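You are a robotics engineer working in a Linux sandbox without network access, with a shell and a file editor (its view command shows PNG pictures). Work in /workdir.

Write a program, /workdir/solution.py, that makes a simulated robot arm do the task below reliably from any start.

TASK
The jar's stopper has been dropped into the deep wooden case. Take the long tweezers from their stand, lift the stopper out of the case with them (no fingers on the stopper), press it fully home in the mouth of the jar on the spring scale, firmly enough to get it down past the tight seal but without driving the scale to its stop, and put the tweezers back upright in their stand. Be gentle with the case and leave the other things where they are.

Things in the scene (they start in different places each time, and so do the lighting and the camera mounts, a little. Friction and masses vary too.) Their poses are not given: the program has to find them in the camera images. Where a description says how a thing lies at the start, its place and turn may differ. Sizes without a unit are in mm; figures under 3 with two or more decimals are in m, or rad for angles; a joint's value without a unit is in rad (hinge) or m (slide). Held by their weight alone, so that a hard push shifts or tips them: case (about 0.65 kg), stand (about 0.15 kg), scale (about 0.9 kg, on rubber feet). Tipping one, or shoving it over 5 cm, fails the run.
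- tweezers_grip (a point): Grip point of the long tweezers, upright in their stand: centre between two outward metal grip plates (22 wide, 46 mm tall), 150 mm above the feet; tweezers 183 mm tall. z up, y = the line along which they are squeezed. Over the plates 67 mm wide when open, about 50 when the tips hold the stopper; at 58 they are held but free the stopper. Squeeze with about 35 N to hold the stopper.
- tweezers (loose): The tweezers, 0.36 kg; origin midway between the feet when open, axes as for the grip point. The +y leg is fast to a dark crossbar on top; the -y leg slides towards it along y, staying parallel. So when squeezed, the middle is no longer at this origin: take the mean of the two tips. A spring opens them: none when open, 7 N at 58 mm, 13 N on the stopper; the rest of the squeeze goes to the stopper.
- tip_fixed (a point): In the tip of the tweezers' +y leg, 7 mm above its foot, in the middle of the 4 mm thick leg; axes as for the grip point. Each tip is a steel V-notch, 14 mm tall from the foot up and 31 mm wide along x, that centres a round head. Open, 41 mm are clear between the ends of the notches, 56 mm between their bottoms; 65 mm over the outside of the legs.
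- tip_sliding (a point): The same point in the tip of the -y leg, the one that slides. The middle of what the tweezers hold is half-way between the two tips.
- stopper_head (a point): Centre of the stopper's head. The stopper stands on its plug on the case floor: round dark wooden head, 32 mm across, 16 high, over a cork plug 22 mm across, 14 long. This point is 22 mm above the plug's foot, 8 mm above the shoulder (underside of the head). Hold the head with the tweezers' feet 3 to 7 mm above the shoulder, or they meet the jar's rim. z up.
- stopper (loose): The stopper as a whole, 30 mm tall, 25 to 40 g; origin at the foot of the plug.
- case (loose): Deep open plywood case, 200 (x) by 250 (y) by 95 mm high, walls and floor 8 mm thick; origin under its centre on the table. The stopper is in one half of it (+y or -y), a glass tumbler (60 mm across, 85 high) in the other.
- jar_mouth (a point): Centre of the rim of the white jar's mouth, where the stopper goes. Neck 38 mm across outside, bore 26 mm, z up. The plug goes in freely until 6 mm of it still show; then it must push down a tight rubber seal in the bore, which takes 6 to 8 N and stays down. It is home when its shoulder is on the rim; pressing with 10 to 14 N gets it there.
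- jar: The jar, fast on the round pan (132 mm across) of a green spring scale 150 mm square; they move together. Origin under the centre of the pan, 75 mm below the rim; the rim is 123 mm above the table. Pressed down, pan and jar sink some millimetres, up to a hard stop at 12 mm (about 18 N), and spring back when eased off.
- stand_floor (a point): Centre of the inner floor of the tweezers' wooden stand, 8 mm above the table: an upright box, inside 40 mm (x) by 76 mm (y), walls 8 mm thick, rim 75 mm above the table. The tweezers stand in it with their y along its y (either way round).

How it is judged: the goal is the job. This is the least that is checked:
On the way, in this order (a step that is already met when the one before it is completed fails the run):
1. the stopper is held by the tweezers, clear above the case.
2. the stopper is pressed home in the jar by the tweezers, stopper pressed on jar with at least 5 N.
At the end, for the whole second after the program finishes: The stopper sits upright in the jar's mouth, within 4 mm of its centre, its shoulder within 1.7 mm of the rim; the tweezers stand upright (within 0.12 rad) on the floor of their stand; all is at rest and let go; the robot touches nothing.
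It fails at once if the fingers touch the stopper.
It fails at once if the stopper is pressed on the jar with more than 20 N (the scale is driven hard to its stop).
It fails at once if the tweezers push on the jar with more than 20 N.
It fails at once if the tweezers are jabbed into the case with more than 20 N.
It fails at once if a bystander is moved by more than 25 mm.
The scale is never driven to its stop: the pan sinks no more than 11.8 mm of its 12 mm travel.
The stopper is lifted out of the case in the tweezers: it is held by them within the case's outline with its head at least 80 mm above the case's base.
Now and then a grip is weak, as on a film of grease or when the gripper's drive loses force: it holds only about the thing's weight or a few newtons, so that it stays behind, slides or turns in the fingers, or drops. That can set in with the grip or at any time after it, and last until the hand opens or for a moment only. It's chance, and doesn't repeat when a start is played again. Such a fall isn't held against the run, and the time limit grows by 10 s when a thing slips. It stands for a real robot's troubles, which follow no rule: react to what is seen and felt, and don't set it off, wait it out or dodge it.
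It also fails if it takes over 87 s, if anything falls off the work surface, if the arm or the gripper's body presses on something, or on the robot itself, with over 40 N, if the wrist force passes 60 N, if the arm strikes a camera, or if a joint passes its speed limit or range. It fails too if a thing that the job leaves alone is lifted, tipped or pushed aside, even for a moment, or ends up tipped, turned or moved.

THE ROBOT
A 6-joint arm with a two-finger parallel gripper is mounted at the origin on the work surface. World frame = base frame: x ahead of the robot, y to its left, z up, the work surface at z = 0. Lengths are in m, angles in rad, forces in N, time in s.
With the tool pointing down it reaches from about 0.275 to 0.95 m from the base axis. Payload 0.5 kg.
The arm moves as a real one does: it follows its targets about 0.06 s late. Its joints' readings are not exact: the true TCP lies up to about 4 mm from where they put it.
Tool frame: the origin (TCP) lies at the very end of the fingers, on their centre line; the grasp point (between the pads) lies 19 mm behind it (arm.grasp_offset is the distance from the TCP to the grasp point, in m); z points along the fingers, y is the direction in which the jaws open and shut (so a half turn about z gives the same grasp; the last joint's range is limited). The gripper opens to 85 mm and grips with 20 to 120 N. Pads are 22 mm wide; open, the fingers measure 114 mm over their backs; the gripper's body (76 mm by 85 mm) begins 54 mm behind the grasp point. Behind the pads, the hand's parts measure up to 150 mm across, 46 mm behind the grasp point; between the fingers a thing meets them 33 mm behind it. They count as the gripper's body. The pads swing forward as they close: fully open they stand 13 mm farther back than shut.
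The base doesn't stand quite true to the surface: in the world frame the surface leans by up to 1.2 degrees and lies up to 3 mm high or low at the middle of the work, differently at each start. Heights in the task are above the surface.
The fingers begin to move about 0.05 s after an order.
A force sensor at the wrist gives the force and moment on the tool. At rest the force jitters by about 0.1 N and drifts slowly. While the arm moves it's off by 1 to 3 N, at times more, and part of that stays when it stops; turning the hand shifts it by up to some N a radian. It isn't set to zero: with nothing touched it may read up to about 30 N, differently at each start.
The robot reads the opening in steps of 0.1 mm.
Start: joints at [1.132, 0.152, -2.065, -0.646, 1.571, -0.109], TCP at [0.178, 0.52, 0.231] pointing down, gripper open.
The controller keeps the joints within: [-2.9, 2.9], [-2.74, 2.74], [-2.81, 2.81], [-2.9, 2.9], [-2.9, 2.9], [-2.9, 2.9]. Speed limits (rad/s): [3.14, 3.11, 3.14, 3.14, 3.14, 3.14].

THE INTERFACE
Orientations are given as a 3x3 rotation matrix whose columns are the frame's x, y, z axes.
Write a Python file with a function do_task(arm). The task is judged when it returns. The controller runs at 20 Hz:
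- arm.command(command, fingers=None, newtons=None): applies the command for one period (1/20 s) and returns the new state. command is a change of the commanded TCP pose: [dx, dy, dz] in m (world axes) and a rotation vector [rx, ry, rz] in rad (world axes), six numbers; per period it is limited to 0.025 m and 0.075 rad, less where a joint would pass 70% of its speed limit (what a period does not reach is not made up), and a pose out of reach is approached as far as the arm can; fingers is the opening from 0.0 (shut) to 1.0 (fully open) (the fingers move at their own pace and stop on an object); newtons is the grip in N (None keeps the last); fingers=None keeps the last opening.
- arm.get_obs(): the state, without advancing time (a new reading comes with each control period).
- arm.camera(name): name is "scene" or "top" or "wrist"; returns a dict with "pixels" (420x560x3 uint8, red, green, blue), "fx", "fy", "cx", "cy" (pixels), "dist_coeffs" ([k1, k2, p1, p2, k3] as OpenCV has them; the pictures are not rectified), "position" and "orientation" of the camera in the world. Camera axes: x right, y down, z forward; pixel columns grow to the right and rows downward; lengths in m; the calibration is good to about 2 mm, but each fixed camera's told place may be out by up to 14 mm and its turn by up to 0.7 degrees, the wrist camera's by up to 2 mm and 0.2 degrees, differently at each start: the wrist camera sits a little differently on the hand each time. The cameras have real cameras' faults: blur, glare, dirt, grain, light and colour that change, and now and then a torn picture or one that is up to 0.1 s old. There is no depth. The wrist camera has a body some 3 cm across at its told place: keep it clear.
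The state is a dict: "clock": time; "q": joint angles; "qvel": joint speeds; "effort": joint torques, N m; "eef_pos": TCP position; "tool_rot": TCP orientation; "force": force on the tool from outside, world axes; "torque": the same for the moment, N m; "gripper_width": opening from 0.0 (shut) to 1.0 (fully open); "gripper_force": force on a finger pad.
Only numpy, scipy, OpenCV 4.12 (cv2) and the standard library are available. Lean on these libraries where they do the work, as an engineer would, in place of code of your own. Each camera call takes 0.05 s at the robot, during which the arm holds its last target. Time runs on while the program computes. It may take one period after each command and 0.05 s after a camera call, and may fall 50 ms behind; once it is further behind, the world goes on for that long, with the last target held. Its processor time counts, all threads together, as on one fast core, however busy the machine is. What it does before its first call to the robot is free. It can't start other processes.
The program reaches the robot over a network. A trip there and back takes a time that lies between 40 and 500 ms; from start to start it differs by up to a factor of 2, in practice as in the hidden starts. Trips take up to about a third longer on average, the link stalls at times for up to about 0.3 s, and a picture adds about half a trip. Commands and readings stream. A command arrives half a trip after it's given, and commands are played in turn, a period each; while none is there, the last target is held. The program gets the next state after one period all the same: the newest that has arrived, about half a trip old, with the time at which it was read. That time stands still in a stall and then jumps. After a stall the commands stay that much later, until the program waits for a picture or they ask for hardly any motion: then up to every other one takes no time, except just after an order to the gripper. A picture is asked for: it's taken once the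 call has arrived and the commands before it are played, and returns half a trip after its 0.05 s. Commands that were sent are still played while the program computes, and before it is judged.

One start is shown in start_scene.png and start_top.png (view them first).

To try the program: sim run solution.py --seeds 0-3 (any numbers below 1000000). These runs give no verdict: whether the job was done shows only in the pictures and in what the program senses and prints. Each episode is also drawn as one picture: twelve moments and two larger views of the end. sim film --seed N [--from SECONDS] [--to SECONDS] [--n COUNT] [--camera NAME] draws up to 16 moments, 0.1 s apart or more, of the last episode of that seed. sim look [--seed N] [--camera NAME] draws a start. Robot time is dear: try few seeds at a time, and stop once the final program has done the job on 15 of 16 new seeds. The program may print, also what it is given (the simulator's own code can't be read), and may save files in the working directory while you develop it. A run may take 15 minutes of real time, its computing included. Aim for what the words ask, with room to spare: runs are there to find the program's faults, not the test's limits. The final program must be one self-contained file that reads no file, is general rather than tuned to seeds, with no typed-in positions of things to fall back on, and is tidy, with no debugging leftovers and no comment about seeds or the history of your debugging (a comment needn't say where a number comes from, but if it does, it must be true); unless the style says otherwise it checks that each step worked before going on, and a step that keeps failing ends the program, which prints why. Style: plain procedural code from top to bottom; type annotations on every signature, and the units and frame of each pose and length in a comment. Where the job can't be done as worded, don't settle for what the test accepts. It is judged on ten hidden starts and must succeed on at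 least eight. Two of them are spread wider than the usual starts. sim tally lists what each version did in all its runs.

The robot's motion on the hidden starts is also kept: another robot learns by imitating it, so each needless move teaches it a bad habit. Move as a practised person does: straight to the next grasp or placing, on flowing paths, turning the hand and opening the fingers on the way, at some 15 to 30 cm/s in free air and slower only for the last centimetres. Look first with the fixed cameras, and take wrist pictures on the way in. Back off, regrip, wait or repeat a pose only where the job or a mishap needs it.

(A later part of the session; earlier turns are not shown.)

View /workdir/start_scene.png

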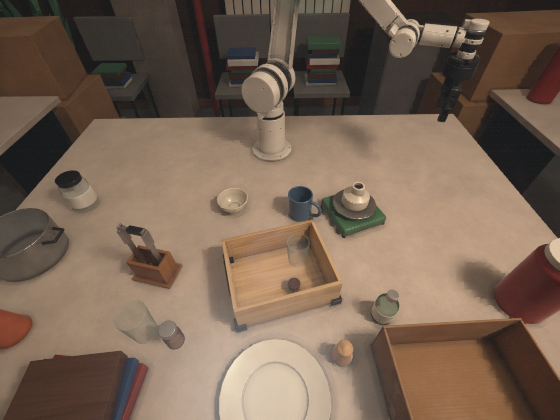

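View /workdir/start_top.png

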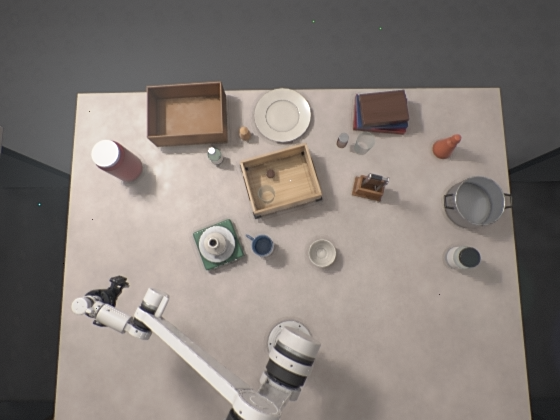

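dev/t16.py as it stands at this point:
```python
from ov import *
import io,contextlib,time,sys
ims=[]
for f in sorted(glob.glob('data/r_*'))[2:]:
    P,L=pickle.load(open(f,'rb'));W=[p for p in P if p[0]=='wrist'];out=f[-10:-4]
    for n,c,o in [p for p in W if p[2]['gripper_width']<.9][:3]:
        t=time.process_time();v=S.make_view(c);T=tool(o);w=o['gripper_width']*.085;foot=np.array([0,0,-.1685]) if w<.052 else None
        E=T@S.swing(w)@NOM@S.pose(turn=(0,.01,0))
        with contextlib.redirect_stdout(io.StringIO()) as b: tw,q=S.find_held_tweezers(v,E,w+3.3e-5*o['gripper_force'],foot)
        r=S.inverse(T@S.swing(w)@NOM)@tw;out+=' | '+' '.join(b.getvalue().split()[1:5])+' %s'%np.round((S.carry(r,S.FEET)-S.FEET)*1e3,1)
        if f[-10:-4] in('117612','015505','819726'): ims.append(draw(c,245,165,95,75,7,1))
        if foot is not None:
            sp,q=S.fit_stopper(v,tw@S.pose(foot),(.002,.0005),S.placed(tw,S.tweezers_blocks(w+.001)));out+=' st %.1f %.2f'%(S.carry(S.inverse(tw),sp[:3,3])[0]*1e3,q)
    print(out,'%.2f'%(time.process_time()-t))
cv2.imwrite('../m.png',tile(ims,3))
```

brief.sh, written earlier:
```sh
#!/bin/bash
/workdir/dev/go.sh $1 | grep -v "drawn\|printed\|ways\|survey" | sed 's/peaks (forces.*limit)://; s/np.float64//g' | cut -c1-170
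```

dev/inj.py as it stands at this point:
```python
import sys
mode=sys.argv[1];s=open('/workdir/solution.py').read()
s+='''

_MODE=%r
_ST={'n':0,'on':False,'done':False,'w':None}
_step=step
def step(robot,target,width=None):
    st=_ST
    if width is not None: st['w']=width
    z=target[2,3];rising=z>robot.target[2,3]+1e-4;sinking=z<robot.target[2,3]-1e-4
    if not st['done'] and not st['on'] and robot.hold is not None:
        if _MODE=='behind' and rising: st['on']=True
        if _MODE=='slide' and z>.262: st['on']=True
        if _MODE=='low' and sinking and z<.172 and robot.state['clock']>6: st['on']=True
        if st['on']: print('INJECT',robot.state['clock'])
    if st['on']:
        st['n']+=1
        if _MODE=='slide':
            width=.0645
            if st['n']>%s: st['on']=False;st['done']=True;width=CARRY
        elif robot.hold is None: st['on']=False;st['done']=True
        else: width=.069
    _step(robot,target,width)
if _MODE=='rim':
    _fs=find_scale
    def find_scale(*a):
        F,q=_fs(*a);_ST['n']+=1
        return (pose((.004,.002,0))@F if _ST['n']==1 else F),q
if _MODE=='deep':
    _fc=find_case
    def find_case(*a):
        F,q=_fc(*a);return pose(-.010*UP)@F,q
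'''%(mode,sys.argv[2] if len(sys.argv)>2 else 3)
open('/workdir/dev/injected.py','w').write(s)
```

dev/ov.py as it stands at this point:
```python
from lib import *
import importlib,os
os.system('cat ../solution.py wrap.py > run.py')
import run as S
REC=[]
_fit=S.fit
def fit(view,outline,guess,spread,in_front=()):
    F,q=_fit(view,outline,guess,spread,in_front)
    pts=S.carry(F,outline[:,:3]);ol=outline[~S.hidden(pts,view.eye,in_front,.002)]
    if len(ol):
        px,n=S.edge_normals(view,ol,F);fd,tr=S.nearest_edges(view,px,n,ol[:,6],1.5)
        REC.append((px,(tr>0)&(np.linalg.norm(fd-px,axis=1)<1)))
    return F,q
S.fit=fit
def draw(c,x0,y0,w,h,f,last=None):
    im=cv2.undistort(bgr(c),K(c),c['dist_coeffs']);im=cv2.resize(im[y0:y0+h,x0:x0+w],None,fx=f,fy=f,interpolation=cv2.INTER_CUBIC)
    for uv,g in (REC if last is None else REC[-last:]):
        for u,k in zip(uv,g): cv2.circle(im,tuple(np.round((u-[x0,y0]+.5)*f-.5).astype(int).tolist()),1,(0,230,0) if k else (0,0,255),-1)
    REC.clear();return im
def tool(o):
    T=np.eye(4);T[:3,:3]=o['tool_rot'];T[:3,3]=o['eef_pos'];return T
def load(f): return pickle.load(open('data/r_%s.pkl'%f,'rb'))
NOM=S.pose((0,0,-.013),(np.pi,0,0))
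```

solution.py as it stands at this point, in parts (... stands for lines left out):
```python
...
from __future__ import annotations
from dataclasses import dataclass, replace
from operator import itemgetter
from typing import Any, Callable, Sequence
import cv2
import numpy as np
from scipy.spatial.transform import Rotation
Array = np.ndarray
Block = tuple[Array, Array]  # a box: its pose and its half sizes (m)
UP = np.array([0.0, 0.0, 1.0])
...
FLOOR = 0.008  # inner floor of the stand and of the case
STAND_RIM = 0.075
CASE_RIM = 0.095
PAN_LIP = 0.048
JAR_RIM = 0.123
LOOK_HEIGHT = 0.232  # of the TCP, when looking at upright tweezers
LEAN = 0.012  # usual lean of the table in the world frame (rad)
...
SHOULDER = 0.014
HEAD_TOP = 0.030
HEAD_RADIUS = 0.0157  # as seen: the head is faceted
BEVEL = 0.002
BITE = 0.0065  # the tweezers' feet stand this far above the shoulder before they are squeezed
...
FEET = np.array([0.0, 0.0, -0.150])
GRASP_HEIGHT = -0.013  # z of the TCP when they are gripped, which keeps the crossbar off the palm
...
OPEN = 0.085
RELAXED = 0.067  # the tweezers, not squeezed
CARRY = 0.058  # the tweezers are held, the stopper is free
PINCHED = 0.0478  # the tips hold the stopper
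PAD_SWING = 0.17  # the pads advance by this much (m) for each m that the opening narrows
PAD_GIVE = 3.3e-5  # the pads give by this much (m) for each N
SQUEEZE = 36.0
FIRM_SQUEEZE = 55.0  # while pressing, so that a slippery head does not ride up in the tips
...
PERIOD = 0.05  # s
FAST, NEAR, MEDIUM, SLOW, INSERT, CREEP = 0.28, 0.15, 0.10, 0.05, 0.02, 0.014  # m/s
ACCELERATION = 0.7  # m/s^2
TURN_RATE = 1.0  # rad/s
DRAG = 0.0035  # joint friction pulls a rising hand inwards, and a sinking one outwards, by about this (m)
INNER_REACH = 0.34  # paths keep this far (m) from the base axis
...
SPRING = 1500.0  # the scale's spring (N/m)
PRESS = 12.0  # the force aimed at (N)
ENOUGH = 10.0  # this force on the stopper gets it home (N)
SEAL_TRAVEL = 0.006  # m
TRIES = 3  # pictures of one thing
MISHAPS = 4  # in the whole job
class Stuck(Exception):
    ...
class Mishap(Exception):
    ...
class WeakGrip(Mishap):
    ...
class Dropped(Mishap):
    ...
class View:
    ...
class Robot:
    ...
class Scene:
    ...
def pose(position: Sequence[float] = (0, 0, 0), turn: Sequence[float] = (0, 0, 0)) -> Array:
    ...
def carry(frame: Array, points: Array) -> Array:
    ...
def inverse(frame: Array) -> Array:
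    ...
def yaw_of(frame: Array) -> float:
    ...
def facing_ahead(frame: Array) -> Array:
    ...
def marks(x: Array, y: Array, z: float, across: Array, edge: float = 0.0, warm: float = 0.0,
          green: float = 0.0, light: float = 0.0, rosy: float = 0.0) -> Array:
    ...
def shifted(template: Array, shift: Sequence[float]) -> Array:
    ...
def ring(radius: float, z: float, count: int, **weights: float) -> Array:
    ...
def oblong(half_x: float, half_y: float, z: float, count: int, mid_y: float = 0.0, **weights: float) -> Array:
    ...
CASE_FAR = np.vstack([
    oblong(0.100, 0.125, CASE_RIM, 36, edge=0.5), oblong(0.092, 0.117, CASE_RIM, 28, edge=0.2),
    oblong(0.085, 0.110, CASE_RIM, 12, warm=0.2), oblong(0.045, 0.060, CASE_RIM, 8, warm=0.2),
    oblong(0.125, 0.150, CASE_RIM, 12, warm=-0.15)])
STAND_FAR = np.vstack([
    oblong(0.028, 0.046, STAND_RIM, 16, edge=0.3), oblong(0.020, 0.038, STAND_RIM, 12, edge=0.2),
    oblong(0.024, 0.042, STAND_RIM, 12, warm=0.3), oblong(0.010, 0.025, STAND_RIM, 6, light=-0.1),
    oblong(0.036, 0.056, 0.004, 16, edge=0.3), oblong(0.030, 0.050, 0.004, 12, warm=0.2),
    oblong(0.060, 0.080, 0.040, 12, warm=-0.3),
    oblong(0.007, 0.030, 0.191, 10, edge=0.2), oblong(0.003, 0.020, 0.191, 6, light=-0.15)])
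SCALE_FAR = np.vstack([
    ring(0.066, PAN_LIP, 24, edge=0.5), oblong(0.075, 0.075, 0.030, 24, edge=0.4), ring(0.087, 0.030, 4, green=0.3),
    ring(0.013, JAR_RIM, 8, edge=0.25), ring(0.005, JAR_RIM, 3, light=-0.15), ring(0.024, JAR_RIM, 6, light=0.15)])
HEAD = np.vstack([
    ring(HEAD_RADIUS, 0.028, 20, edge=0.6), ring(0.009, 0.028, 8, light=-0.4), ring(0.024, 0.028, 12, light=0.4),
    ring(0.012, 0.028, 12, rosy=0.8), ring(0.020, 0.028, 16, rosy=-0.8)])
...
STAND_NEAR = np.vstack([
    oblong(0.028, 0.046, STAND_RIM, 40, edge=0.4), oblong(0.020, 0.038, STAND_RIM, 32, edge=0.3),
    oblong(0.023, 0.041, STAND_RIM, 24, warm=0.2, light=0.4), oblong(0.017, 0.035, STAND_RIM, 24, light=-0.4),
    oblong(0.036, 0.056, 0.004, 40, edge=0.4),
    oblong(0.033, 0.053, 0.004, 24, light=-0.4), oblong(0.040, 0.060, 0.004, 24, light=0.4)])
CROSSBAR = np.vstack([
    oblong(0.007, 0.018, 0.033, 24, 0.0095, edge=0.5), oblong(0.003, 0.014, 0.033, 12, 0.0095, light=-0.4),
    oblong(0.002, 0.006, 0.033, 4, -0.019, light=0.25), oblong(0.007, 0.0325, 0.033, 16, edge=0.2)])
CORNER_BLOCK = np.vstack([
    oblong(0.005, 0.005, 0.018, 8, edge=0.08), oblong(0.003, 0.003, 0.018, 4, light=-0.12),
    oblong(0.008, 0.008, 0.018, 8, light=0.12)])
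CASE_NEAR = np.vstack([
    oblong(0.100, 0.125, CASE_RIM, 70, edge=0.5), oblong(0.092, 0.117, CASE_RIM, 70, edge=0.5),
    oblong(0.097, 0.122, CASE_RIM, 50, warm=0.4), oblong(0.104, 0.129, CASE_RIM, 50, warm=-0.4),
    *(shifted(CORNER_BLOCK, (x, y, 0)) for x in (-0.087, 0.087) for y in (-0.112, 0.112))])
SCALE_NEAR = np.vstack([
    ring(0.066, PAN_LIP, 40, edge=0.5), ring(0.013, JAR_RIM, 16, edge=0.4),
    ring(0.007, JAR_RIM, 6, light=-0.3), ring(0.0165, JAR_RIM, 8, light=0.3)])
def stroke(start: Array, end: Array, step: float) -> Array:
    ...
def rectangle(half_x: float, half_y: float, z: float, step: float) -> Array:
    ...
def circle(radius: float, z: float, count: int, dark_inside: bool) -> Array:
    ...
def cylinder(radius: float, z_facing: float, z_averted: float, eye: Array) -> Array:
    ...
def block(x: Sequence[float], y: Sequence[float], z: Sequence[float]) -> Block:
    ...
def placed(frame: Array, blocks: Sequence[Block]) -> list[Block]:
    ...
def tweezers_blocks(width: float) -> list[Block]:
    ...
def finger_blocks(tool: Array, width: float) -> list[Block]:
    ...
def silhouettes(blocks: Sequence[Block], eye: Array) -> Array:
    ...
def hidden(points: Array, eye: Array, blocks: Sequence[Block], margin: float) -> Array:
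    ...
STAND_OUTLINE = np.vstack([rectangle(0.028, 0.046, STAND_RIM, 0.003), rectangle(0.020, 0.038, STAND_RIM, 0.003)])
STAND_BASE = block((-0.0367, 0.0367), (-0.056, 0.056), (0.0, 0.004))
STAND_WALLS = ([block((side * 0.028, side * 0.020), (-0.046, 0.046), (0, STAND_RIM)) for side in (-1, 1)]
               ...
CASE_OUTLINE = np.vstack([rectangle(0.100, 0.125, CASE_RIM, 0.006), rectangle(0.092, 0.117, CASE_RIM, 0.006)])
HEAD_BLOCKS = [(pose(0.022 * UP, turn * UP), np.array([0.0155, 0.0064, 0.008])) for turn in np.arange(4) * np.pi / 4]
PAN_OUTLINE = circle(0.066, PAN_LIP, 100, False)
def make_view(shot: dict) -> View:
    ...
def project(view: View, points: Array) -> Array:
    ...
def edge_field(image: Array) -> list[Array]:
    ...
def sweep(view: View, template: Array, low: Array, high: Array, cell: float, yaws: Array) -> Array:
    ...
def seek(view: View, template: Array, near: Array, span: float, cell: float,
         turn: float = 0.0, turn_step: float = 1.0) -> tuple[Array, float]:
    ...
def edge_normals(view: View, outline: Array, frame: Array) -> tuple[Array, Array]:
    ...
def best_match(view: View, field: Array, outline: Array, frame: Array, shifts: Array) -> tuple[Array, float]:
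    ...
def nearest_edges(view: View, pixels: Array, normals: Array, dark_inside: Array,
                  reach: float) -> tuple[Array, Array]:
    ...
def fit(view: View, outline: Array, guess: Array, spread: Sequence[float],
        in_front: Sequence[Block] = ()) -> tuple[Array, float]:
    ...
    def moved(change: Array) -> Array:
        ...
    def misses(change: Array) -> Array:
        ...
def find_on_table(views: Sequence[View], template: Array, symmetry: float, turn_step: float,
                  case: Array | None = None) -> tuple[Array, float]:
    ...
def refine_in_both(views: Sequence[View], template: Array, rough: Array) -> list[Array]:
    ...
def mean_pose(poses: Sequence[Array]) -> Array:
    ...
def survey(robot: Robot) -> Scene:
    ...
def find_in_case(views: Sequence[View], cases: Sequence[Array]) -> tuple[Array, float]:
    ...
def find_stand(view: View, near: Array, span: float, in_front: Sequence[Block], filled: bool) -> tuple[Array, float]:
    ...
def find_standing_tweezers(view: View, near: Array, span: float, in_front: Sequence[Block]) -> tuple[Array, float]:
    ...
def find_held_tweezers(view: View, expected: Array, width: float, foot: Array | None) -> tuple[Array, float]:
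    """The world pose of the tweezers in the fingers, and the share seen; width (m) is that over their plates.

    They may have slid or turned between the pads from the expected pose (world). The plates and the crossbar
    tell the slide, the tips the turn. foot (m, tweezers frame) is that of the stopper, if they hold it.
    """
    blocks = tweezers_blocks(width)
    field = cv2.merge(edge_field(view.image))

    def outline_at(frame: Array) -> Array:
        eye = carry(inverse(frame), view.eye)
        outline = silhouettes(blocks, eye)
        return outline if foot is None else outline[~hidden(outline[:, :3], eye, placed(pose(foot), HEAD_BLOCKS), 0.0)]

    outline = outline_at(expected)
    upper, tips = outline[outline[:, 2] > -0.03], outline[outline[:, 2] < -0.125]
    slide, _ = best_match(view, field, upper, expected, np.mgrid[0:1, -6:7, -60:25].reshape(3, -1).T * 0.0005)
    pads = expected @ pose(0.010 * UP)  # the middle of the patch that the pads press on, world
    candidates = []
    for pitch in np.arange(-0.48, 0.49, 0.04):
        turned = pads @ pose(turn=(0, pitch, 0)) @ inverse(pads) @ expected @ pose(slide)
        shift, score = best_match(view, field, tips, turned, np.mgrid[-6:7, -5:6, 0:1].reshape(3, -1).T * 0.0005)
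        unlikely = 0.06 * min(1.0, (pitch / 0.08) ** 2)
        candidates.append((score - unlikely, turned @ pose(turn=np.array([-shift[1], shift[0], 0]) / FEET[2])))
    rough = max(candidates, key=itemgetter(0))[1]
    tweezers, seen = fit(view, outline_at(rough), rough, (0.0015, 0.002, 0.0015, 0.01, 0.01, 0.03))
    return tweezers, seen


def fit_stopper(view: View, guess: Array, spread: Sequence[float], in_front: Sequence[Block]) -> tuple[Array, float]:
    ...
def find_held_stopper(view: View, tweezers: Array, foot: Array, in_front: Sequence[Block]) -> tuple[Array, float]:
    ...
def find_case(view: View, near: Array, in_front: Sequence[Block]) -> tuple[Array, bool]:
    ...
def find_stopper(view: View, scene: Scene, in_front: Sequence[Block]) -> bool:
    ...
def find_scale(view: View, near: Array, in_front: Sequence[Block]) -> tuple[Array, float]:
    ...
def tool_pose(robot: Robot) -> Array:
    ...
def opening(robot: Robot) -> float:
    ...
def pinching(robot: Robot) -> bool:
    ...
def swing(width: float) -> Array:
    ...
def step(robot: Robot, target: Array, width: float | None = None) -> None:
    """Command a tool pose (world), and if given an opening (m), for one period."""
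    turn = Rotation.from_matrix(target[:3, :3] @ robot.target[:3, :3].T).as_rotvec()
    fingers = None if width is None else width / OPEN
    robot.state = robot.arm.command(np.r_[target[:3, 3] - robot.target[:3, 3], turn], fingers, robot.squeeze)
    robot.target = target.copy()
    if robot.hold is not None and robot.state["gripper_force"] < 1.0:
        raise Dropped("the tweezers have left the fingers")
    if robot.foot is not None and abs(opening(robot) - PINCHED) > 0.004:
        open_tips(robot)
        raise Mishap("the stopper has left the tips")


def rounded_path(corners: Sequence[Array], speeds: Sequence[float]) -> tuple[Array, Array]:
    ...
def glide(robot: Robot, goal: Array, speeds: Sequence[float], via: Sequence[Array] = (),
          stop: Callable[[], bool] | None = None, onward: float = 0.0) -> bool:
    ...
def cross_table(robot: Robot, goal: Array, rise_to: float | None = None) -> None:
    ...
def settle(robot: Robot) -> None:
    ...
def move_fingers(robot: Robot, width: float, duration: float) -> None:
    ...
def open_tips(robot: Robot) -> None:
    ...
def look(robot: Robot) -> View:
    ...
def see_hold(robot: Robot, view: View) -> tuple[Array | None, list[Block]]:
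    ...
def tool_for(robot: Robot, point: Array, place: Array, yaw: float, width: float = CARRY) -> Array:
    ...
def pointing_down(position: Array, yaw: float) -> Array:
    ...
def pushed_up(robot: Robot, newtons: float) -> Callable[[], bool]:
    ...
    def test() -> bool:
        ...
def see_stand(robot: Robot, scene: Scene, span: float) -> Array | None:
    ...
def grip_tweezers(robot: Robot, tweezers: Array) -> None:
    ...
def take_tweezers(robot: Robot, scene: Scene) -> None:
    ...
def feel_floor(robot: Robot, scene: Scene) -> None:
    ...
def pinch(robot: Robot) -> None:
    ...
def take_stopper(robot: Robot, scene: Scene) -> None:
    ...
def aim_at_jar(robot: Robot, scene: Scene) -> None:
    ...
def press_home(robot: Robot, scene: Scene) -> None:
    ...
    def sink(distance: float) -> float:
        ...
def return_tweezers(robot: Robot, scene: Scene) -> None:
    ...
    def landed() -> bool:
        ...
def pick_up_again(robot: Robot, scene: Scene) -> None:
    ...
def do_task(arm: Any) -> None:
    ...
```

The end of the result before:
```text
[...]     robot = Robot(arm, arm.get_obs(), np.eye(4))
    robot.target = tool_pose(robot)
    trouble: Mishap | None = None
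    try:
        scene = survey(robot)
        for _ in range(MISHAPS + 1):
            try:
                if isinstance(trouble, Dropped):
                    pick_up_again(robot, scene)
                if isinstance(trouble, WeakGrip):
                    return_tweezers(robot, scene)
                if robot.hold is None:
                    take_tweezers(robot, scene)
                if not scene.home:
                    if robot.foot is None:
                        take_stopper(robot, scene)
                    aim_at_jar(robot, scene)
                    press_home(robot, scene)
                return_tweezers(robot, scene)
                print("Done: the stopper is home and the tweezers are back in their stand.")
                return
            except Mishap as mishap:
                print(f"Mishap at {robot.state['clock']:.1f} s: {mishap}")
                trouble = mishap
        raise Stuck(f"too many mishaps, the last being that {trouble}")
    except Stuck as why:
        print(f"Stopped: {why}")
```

```bash
cd /workdir; for f in solution.py dev/solution_dbg.py; do python3 - $f <<'E'
import sys
s=open(sys.argv[1]).read()
a='''robot.state["gripper_force"] < 1.0:
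'''
assert s.count(a)==1
s=s.replace(a,'''robot.state["gripper_force"] < 1.0 and opening(robot) < CARRY + 0.003:
''')
open(sys.argv[1],'w').write(s)
E
done
sed -i "s#/workdir/solution.py#/workdir/dev/solution_dbg.py#" dev/inj.py
python3 - <<'E'
s=open('/workdir/dev/inj.py').read()
s=s.replace("        if _MODE=='slide' and","        if _MODE=='incase' and rising and robot.foot is not None: st['on']=True\n        if _MODE=='slide' and",1)
s=s.replace("        else: width=.069","        else: width=.069 if st['n']<14 else CARRY")
open('/workdir/dev/inj.py','w').write(s)
E
python3 dev/inj.py incase; SRC=dev/injected.py dev/brief.sh 35
```

```text
seed 35: ran (39.81 s, 1.63 s of it while the program computed)
   {'wrist_N': 13.01, 'joint_speed': 0.2}
    stand [389.5 382.    0. ][0.    0.    0.314] [389.5 384.6   4.1][ 0.007 -0.013  0.335] 0.98 [  1.6  -0.5 158. ][ 0.005  0.009 -0.004] 0.78
      held 0.35 0.69 [1.5 0.1 0.1][ 0.005  0.01  -0.003]
      case 0.33 0.86 [479.9 104.1   0.6][ 0.008 -0.004  0.093]
    stopper [487.2  68.3   8. ][0.   0.   0.09] [484.4  72.7   8.4][ 0.   -0.    0.09] 1.46 0.98
    pinch 0.04778114754098361 37.40701675415039 [-0.1 -0.5  0.3][ 0.  0. -0.]
    INJECT 8.8583
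    Mishap at 9.8 s: the stopper has left the tips
      held 0.39 0.65 [ -1.8   0.7 -27. ][-0.001  0.012  0.009]
      case 0.31 0.87 [479.9 104.1   0.7][ 0.008 -0.003  0.093]
    stopper [484.4  72.7   8.4][ 0.   -0.    0.09] [484.4  72.5   8.4][ 0.   -0.    0.09] 1.47 0.98
    Mishap at 11.4 s: the tweezers have slipped in the fingers
      held 0.36 0.74 [-0.2 -0.3 -0.1][ 0.001 -0.001  0.003]
    stand again [389.8 384.1   4.3][ 0.005 -0.014  0.334] 0.99
    placed at [0.0006 0.0002 0.0053]
    stand [389.8 384.1   4.3][ 0.005 -0.014  0.334] [389.6 384.2   6.3][-0.002 -0.015  0.331] 0.87 [  1.3  -1.2 157.9][ 0.01   0.011 -0.003] 0.75
    stand [389.6 384.2   6.3][-0.002 -0.015  0.331] [389.2 384.4   3.6][ 0.011 -0.017  0.33 ] 0.95 [  1.7   0.3 158.7][-0.002  0.013 -0.008] 0.68
      held 0.37 0.7 [ 1.   0.1 -0.1][ 0.004  0.005 -0.002]
      case 0.22 0.82 [479.8 104.2   0.3][ 0.009 -0.001  0.094]
    stopper [484.   72.7   8.4][ 0.   -0.    0.09] [484.2  72.5   8. ][ 0.   -0.    0.09] 1.5 0.98
    pinch 0.04778114754098361 37.35842764377594 [-0.1 -0.5  0.4][0. 0. 0.]
      held 0.31 0.74 [ 0.8 -0.6  0.6][ 0.003  0.004 -0.001]
      scale 1.0 0.88 [ 575.6 -293.9   -2.9][ 0.    -0.     1.324] [ 575.4 -294.2   -2.8][ 0.    -0.     1.324]
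    jar [ 578.1 -296.7    0. ][0.    0.    1.324] 0.88 [   0.1782   -0.0843 -168.375 ] 1.0
    press [-0.0071 -0.0132 11.3885 11.3885] 8
      held 0.41 0.77 [-0.6  0.3 -1. ][-0.005 -0.005 -0.001]
    stand again [389.1 384.2   3.2][ 0.01  -0.015  0.328] 0.97
    placed at [0.0003 0.0005 0.0009]
    stand [389.1 384.2   3.2][ 0.01  -0.015  0.328] [389.1 384.8   5.3][ 0.002 -0.013  0.333] 0.95 [  1.6  -3.  157.6][ 0.006  0.008 -0.001] 0.67
    Done: the stopper is home and the tweezers are back in their stand.
    LOG /workdir/dev/data/r_221573668.pkl clock 38.1667
1 run
```

```bash
cd /workdir/dev; sed -i 's#cat ../solution.py wrap.py#cat solution_dbg.py wrap.py#' ov.py; python3 t16.py | sed 's/ [0-9.]*$//' > a.txt; sed -i 's/-6:7, -60:25\]/-6:7, -90:25]/' solution_dbg.py ../solution.py; python3 t16.py | sed 's/ [0-9.]*$//' > b.txt; diff a.txt b.txt && echo same && cd .. && md5sum solution.py && sim run solution.py --seeds 100-103
```

```text
same
6162e69038000758b9520f3cdcabc063  solution.py
seed 100: ran (24.17 s, 0.75 s of it while the program computed)
  peaks (forces smoothed over 0.04 s; joint_speed as a share of its limit): {'wrist_N': 9.27, 'joint_speed': 0.2}
  printed:
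    Pressed with 11.5 N: the plug went 5.9 mm down past the seal.
    Done: the stopper is home and the tweezers are back in their stand.
seed 101: ran (25.31 s, 0.81 s of it while the program computed)
  peaks (forces smoothed over 0.04 s; joint_speed as a share of its limit): {'wrist_N': 10.31, 'joint_speed': 0.26}
  printed:
    Pressed with 11.6 N: the plug went 5.7 mm down past the seal.
    Done: the stopper is home and the tweezers are back in their stand.
seed 102: ran (25.12 s, 0.72 s of it while the program computed)
  peaks (forces smoothed over 0.04 s; joint_speed as a share of its limit): {'wrist_N': 7.92, 'joint_speed': 0.23}
  printed:
    Pressed with 11.6 N: the plug went 5.9 mm down past the seal.
    Done: the stopper is home and the tweezers are back in their stand.
seed 103: ran (23.77 s, 0.76 s of it while the program computed)
  peaks (forces smoothed over 0.04 s; joint_speed as a share of its limit): {'wrist_N': 8.48, 'joint_speed': 0.22}
  printed:
    Pressed with 11.4 N: the plug went 7.6 mm down past the seal.
    Done: the stopper is home and the tweezers are back in their stand.
seed 100 drawn, picture: /workdir/pics/film_65_100.png
seed 101 drawn, picture: /workdir/pics/film_65_101.png
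seed 102 drawn, picture: /workdir/pics/film_65_102.png
seed 103 drawn, picture: /workdir/pics/film_65_103.png
4 run
```

View /workdir/pics/film_65_103.png

```bash
cd /workdir; sim run solution.py --seeds 104-107 | grep -v printed | cut -c1-170 | sed 's/peaks (forces.*limit)://'
```

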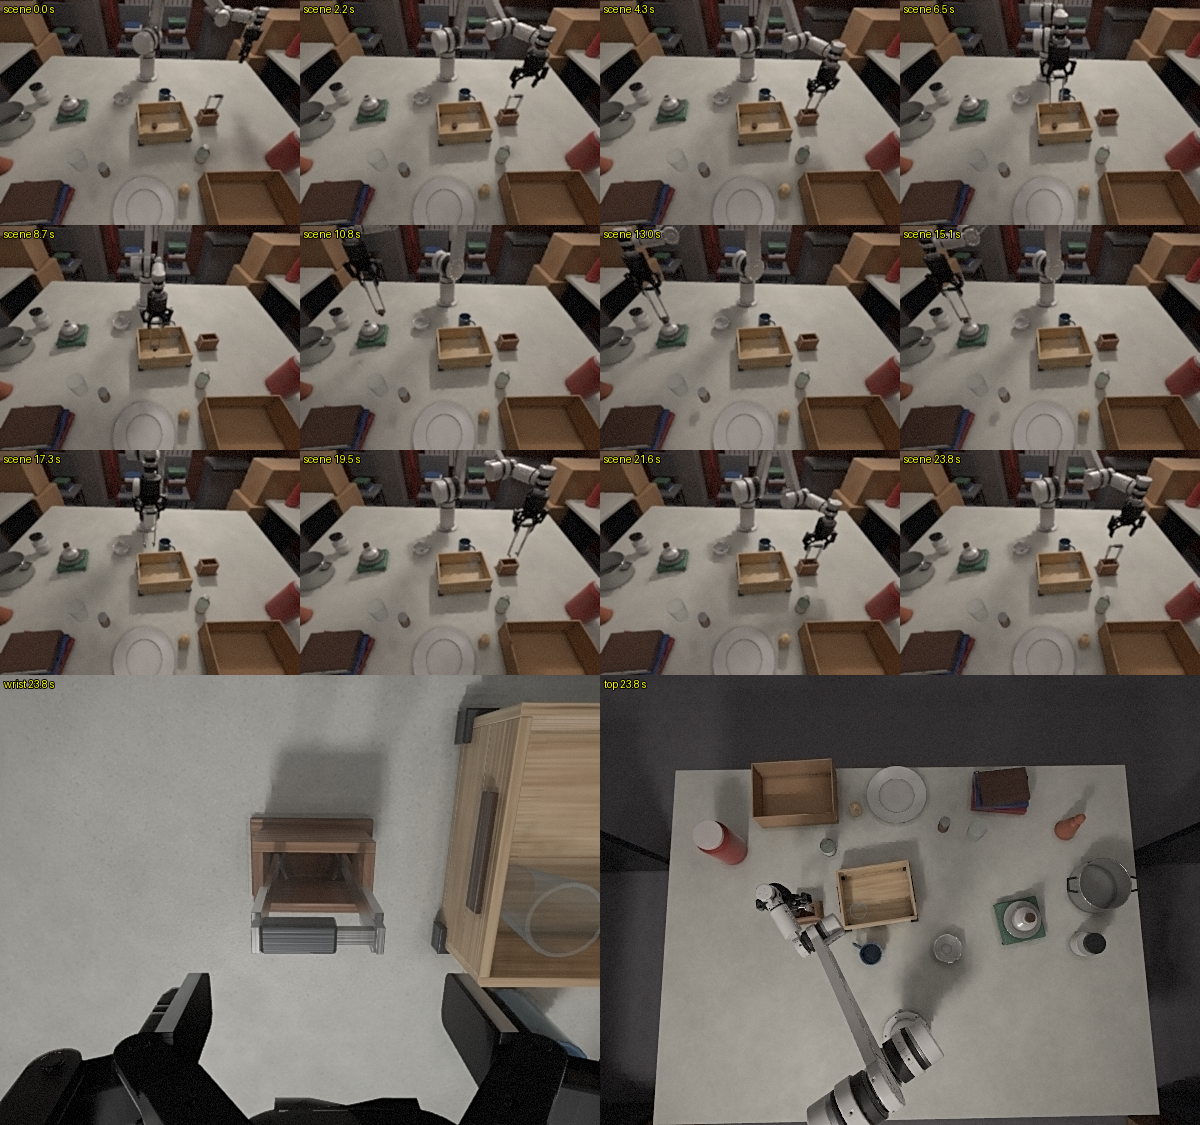

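```text
seed 104: ran (24.0 s, 0.83 s of it while the program computed)
   {'wrist_N': 7.61, 'joint_speed': 0.2}
    Pressed with 11.5 N: the plug went 5.7 mm down past the seal.
    Done: the stopper is home and the tweezers are back in their stand.
seed 105: ran (26.5 s, 0.78 s of it while the program computed)
   {'wrist_N': 11.42, 'joint_speed': 0.23}
    Pressed with 11.6 N: the plug went 6.5 mm down past the seal.
    Done: the stopper is home and the tweezers are back in their stand.
seed 106: ran (24.67 s, 0.76 s of it while the program computed)
   {'wrist_N': 9.04, 'joint_speed': 0.18}
    Pressed with 11.5 N: the plug went 5.9 mm down past the seal.
    Done: the stopper is home and the tweezers are back in their stand.
seed 107: ran (24.54 s, 0.72 s of it while the program computed)
   {'wrist_N': 8.29, 'joint_speed': 0.24}
    Pressed with 11.4 N: the plug went 6.1 mm down past the seal.
    Done: the stopper is home and the tweezers are back in their stand.
seed 104 drawn, picture: /workdir/pics/film_69_104.png
seed 105 drawn, picture: /workdir/pics/film_69_105.png
seed 106 drawn, picture: /workdir/pics/film_69_106.png
seed 107 drawn, picture: /workdir/pics/film_69_107.png
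4 run
```

```bash
cd /workdir; for s in 108-111 112-115; do sim run solution.py --seeds $s | grep -v "printed\|drawn" | cut -c1-170 | sed 's/peaks (forces.*limit)://'; done
```

```text
seed 108: ran (23.72 s, 0.79 s of it while the program computed)
   {'wrist_N': 9.6, 'joint_speed': 0.26}
    Pressed with 11.8 N: the plug went 6.2 mm down past the seal.
    Done: the stopper is home and the tweezers are back in their stand.
seed 109: ran (23.16 s, 0.74 s of it while the program computed)
   {'wrist_N': 9.09, 'joint_speed': 0.17}
    Pressed with 11.4 N: the plug went 5.9 mm down past the seal.
    Done: the stopper is home and the tweezers are back in their stand.
seed 110: ran (24.11 s, 0.83 s of it while the program computed)
   {'wrist_N': 9.79, 'joint_speed': 0.19}
    Pressed with 11.4 N: the plug went 6.2 mm down past the seal.
    Done: the stopper is home and the tweezers are back in their stand.
seed 111: ran (22.18 s, 0.8 s of it while the program computed)
   {'wrist_N': 10.69, 'joint_speed': 0.22}
    Pressed with 12.0 N: the plug went 6.1 mm down past the seal.
    Done: the stopper is home and the tweezers are back in their stand.
4 run
seed 112: ran (23.2 s, 0.84 s of it while the program computed)
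   {'wrist_N': 10.42, 'joint_speed': 0.21}
    Pressed with 11.4 N: the plug went 6.4 mm down past the seal.
    Done: the stopper is home and the tweezers are back in their stand.
seed 113: ran (24.56 s, 0.82 s of it while the program computed)
   {'wrist_N': 9.34, 'joint_speed': 0.26}
    Pressed with 11.5 N: the plug went 6.5 mm down past the seal.
    Done: the stopper is home and the tweezers are back in their stand.
seed 114: ran (23.07 s, 0.79 s of it while the program computed)
   {'wrist_N': 10.4, 'joint_speed': 0.22}
    Pressed with 11.6 N: the plug went 6.1 mm down past the seal.
    Done: the stopper is home and the tweezers are back in their stand.
seed 115: ran (25.57 s, 0.82 s of it while the program computed)
   {'wrist_N': 9.86, 'joint_speed': 0.26}
    Pressed with 11.8 N: the plug went 6.1 mm down past the seal.
    Done: the stopper is home and the tweezers are back in their stand.
4 run
```

```bash
cd /workdir; python3 - <<'E'
import cv2,glob,numpy as np
T=[]
for s in range(100,116):
    im=cv2.imread(sorted(glob.glob('pics/film_*_%d.png'%s))[-1])
    a=np.vstack([im[0:225,0:300],im[450:675,900:1200]])
    t=np.hstack([a,im[675:,180:420],im[675:,690:1170]]);cv2.putText(t,str(s),(305,30),0,.9,(0,0,255),2);T.append(t)
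for k in range(2): cv2.imwrite('m%d.png'%k,np.vstack([np.hstack(T[8*k+i:8*k+i+2]) for i in range(0,8,2)]))
E
sim tally | tail -25; md5sum solution.py
```

View /workdir/m0.png

View /workdir/m1.png

```text
versions 1-7: 28 runs
version 8, dev/run.py: 8 runs, on seeds 10-17; peak wrist force 12 N, highest fall 1 mm, largest shift of a thing to be left alone 0 mm
version 9, dev/run.py: 12 runs, on seeds 18-29; peak wrist force 12 N, highest fall 0 mm, largest shift of a thing to be left alone 0 mm
version 10, dev/run.py: 4 runs, on seeds 15,23,25,29; peak wrist force 10 N, highest fall 0 mm, largest shift of a thing to be left alone 0 mm
version 11, dev/run.py: 1 runs, on seeds 30; peak wrist force 9 N, highest fall 0 mm, largest shift of a thing to be left alone 0 mm
version 12, dev/run.py: 1 runs, on seeds 31; peak wrist force 5 N, highest fall 71 mm, largest shift of a thing to be left alone 2 mm
version 13, dev/run.py: 1 runs, on seeds 32; peak wrist force 10 N, highest fall 8 mm, largest shift of a thing to be left alone 0 mm
version 14, dev/run.py: 1 runs, on seeds 33; peak wrist force 9 N, highest fall 0 mm, largest shift of a thing to be left alone 0 mm
version 15, dev/run.py: 1 runs, on seeds 34; peak wrist force 9 N, highest fall 0 mm, largest shift of a thing to be left alone 0 mm
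version 16, dev/run.py: 2 runs, on seeds 25,32; peak wrist force 12 N, highest fall 0 mm, largest shift of a thing to be left alone 0 mm
version 17, dev/run.py: 1 runs, on seeds 31; peak wrist force 8 N, highest fall 0 mm, largest shift of a thing to be left alone 0 mm
version 18, dev/run.py: 1 runs, on seeds 35; peak wrist force 13 N, highest fall 0 mm, largest shift of a thing to be left alone 0 mm
version 19, solution.py as it stands: 16 runs, on seeds 100-115; peak wrist force 11 N, highest fall 0 mm, largest shift of a thing to be left alone 0 mm
6162e69038000758b9520f3cdcabc063  solution.py
```

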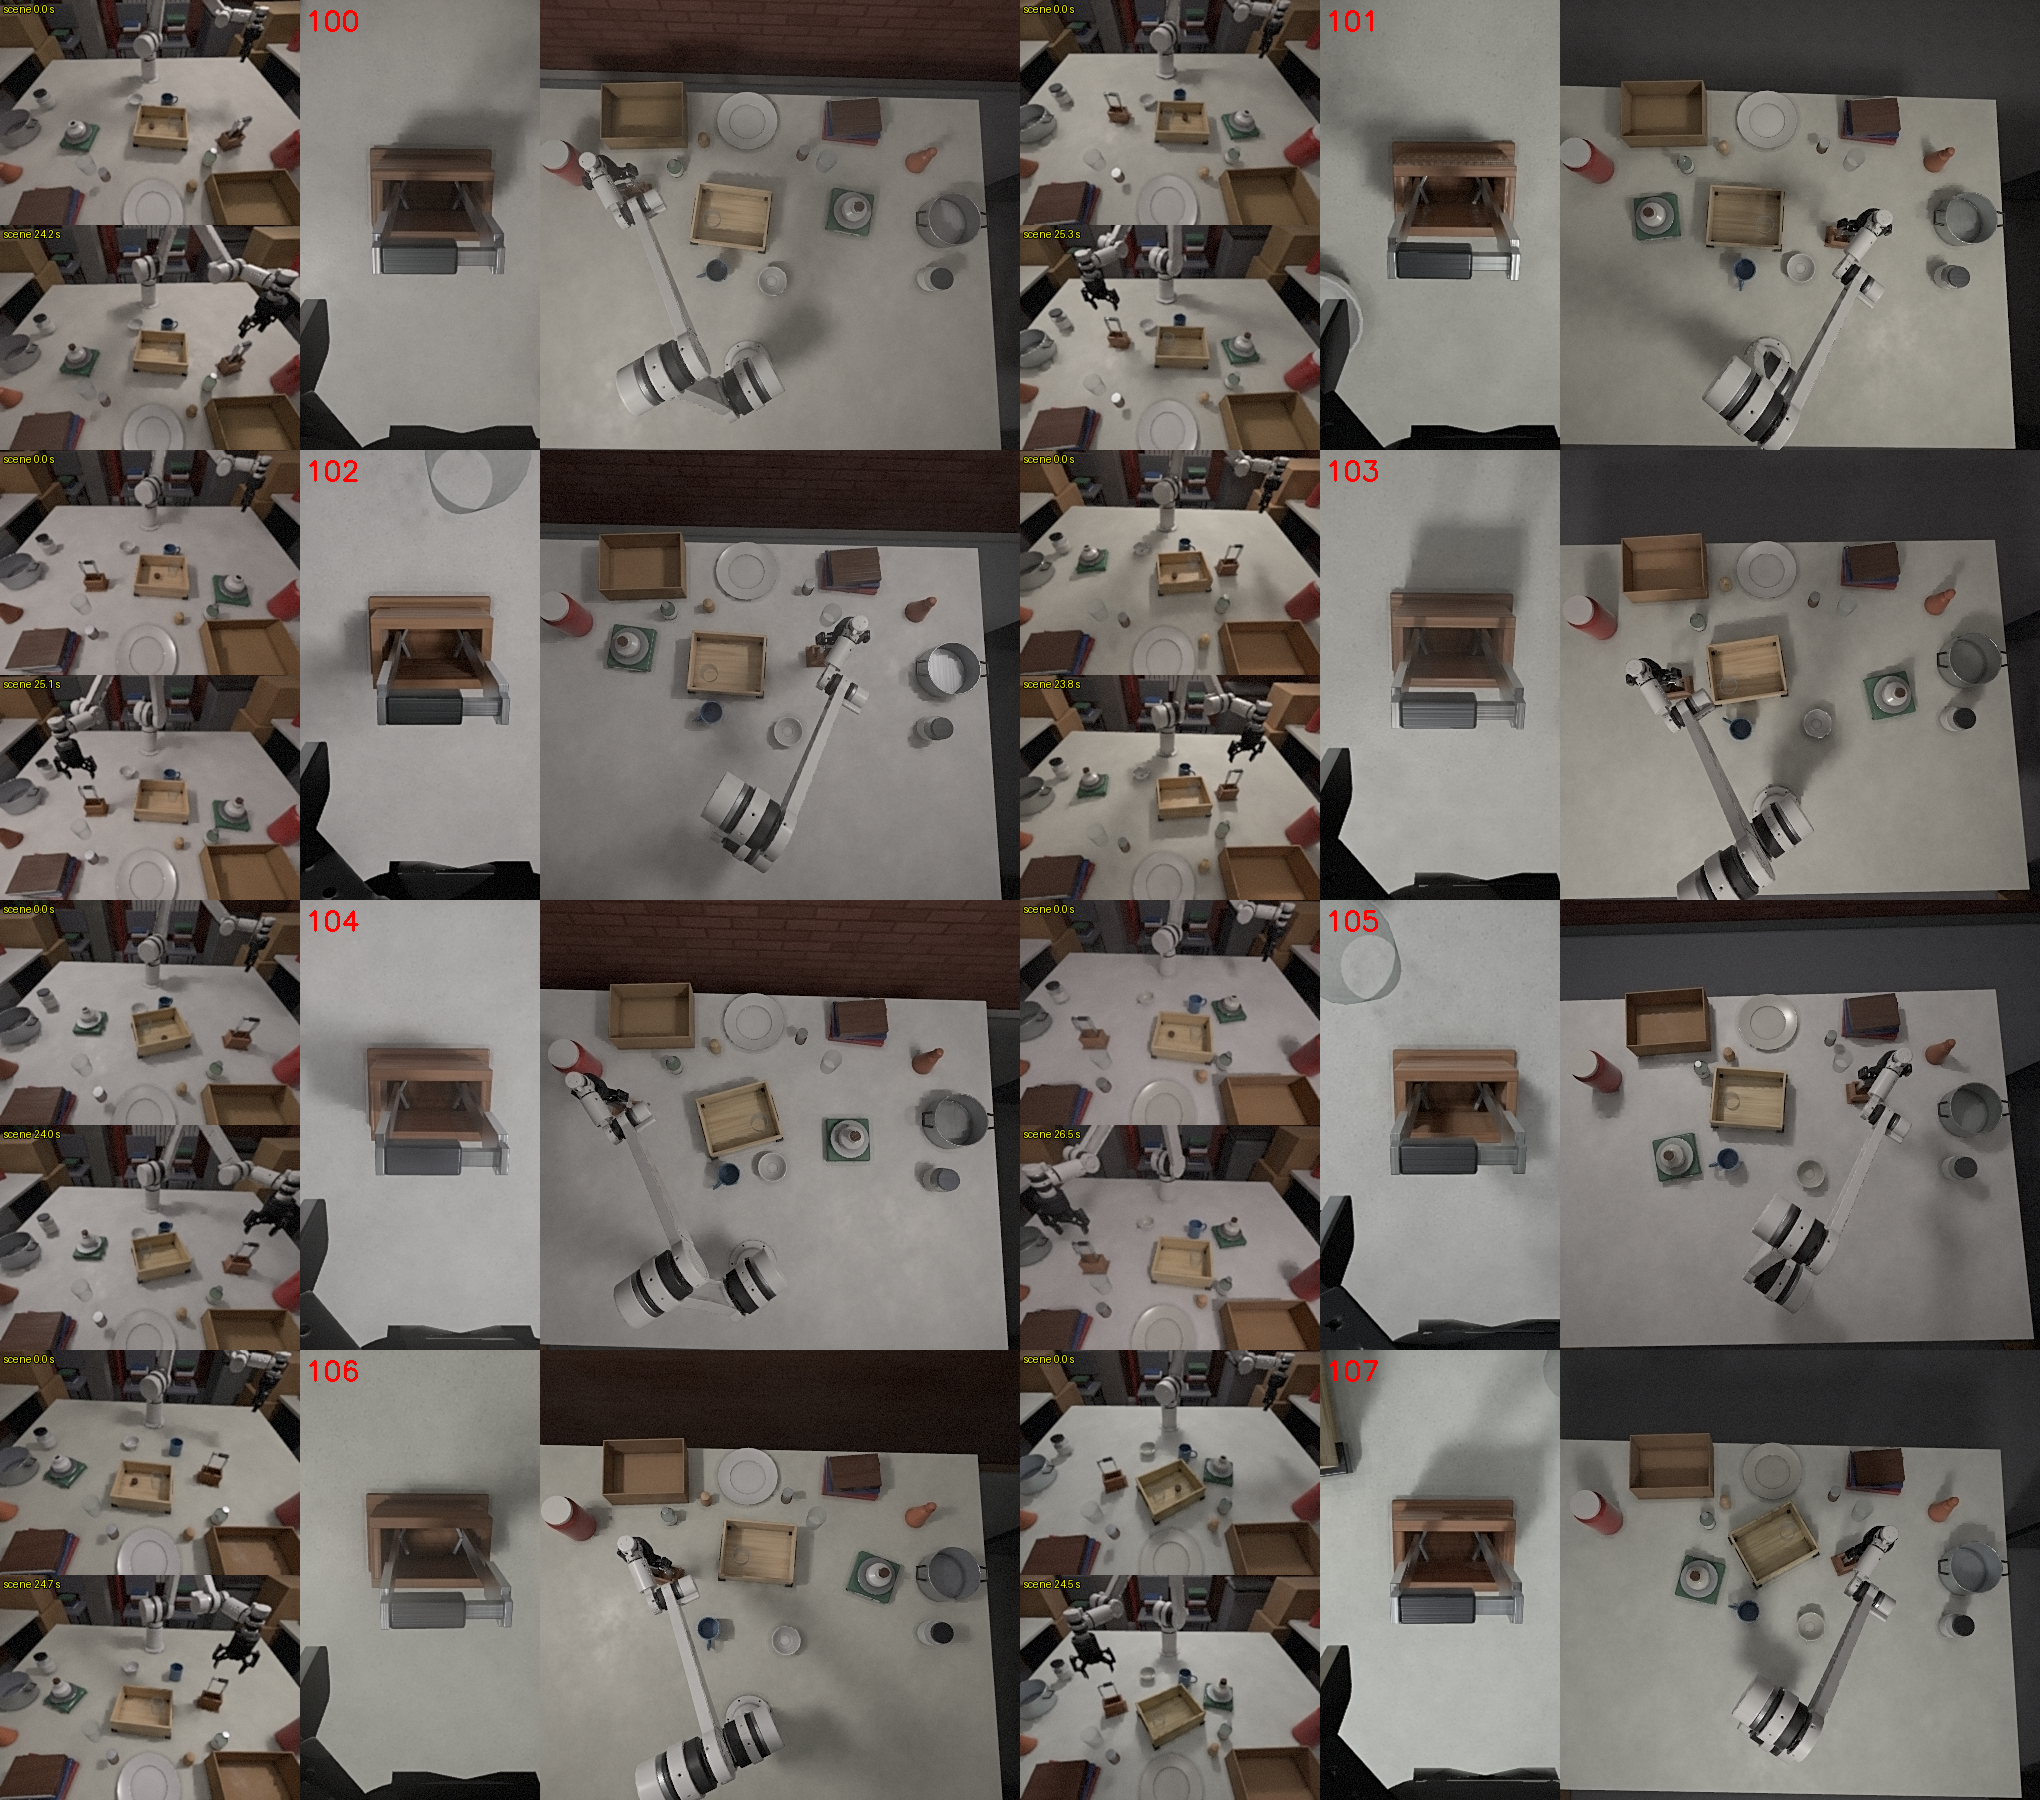

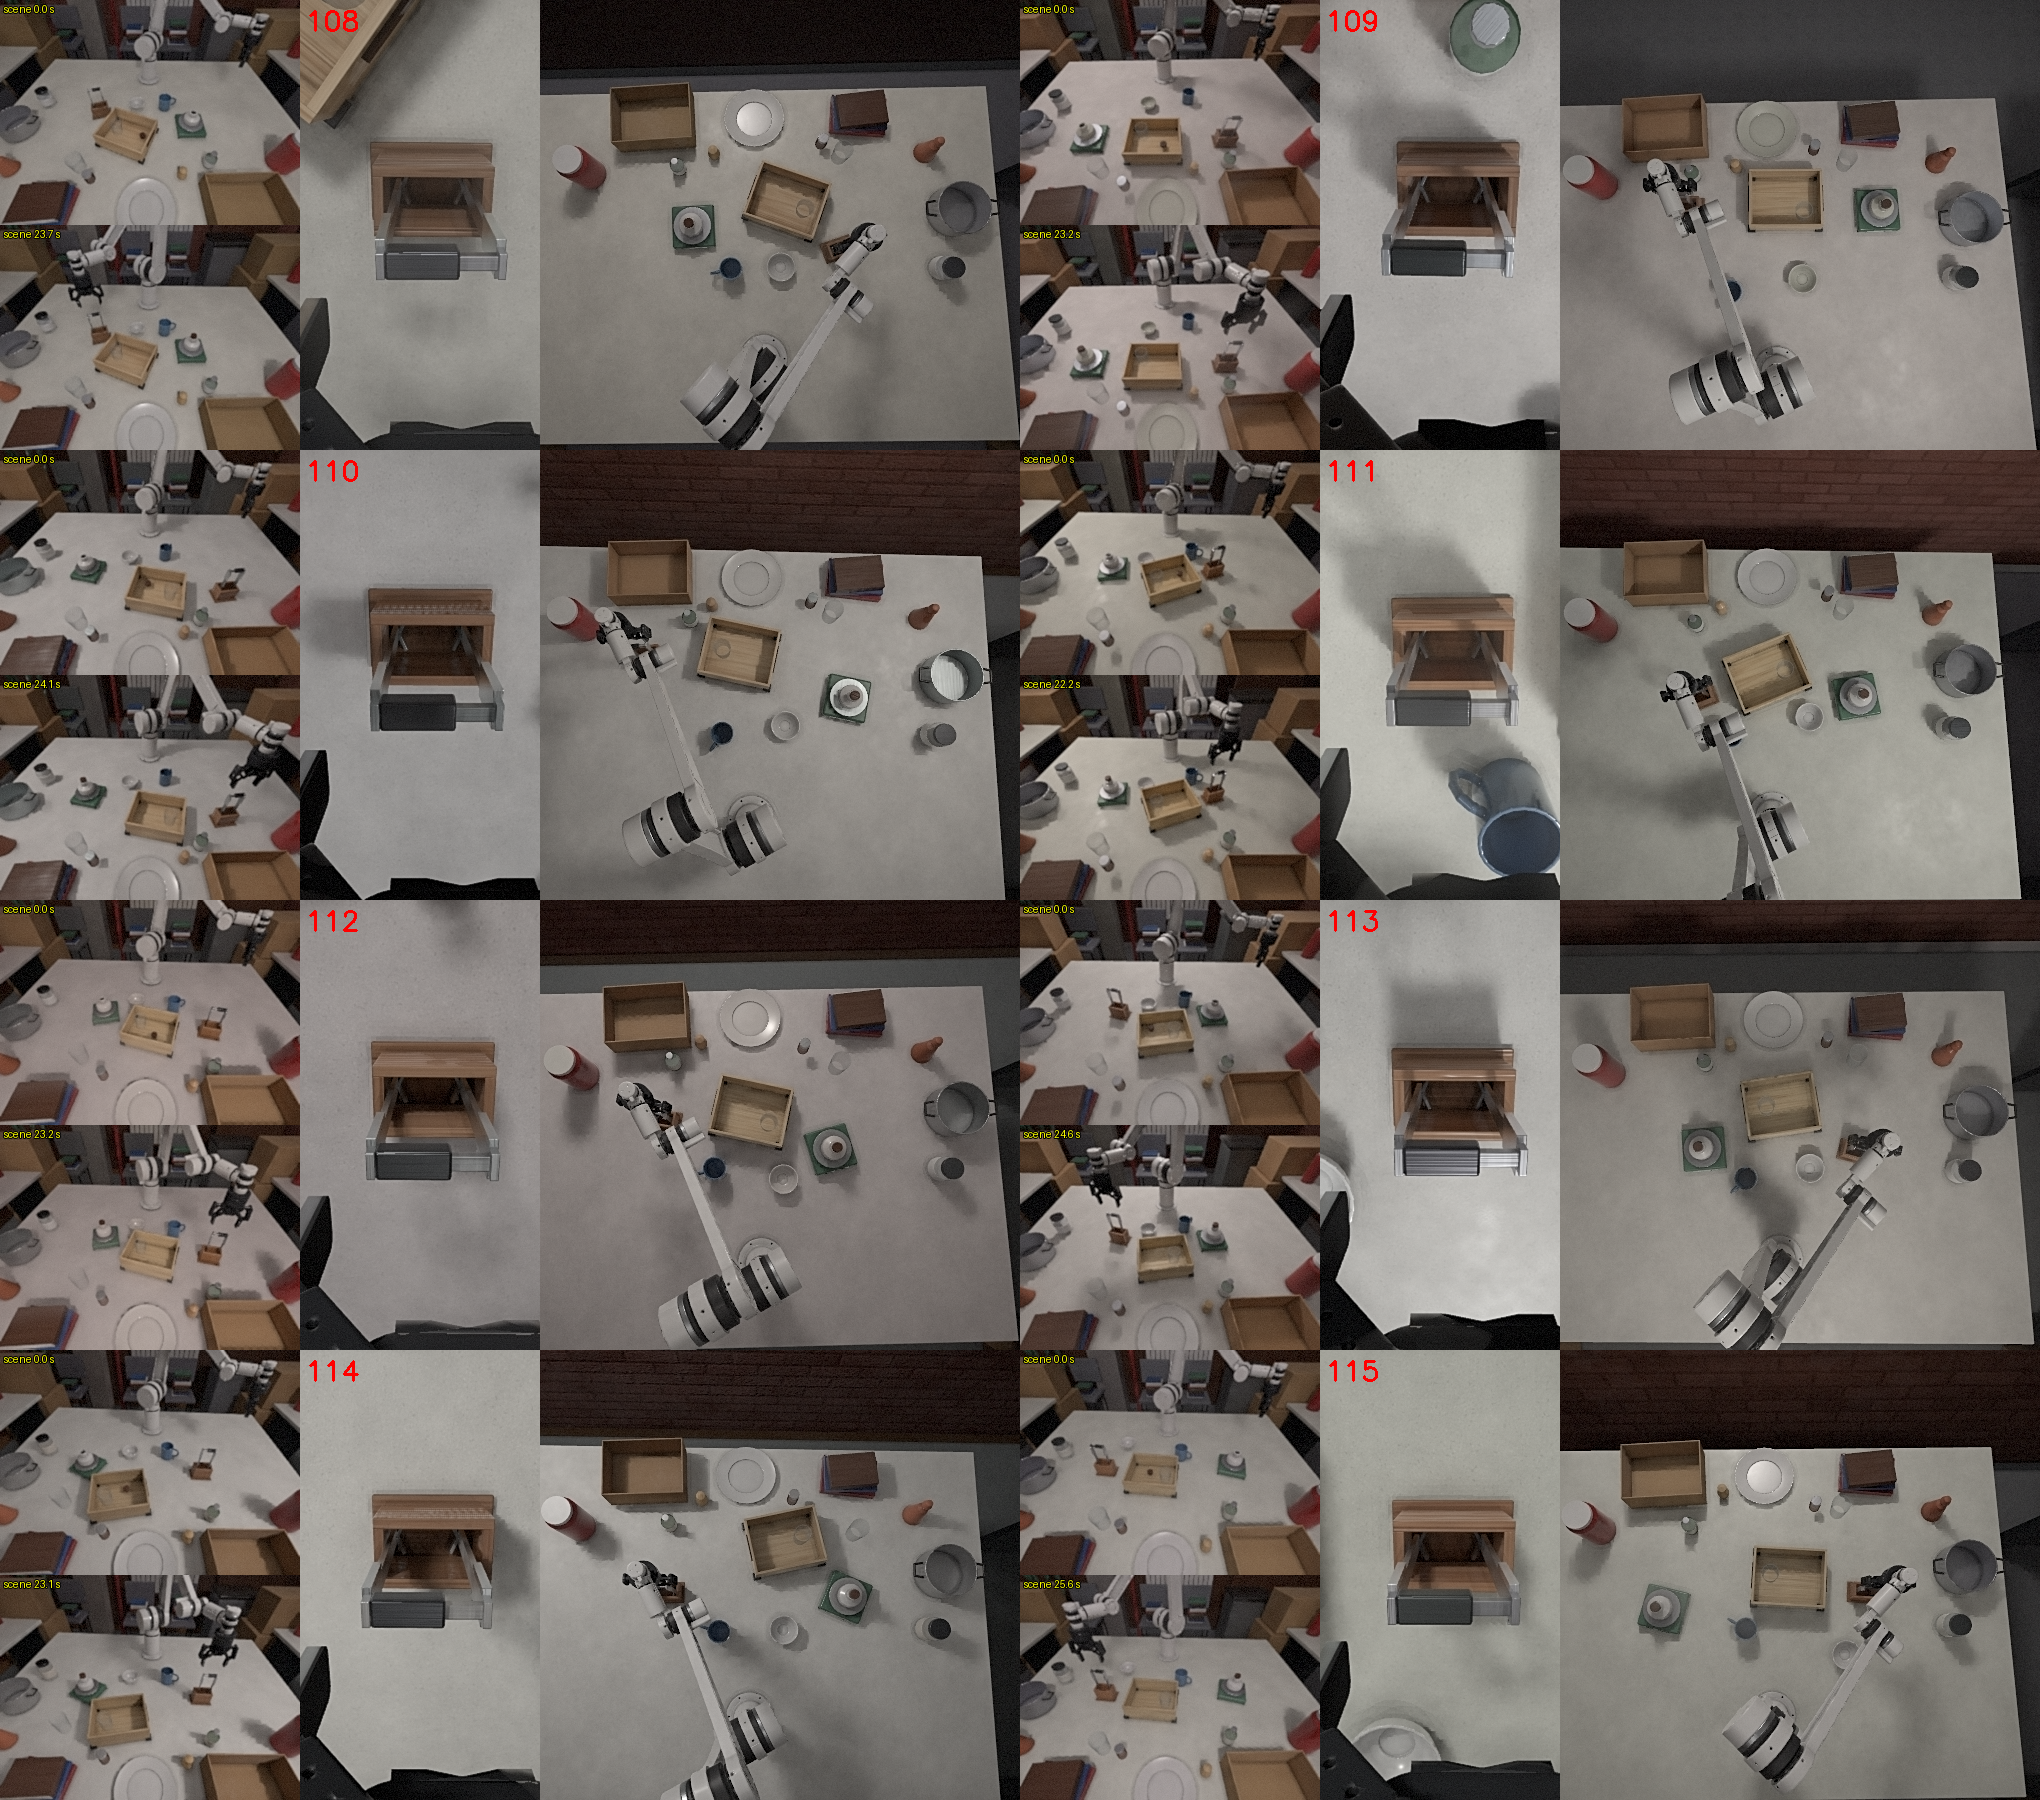

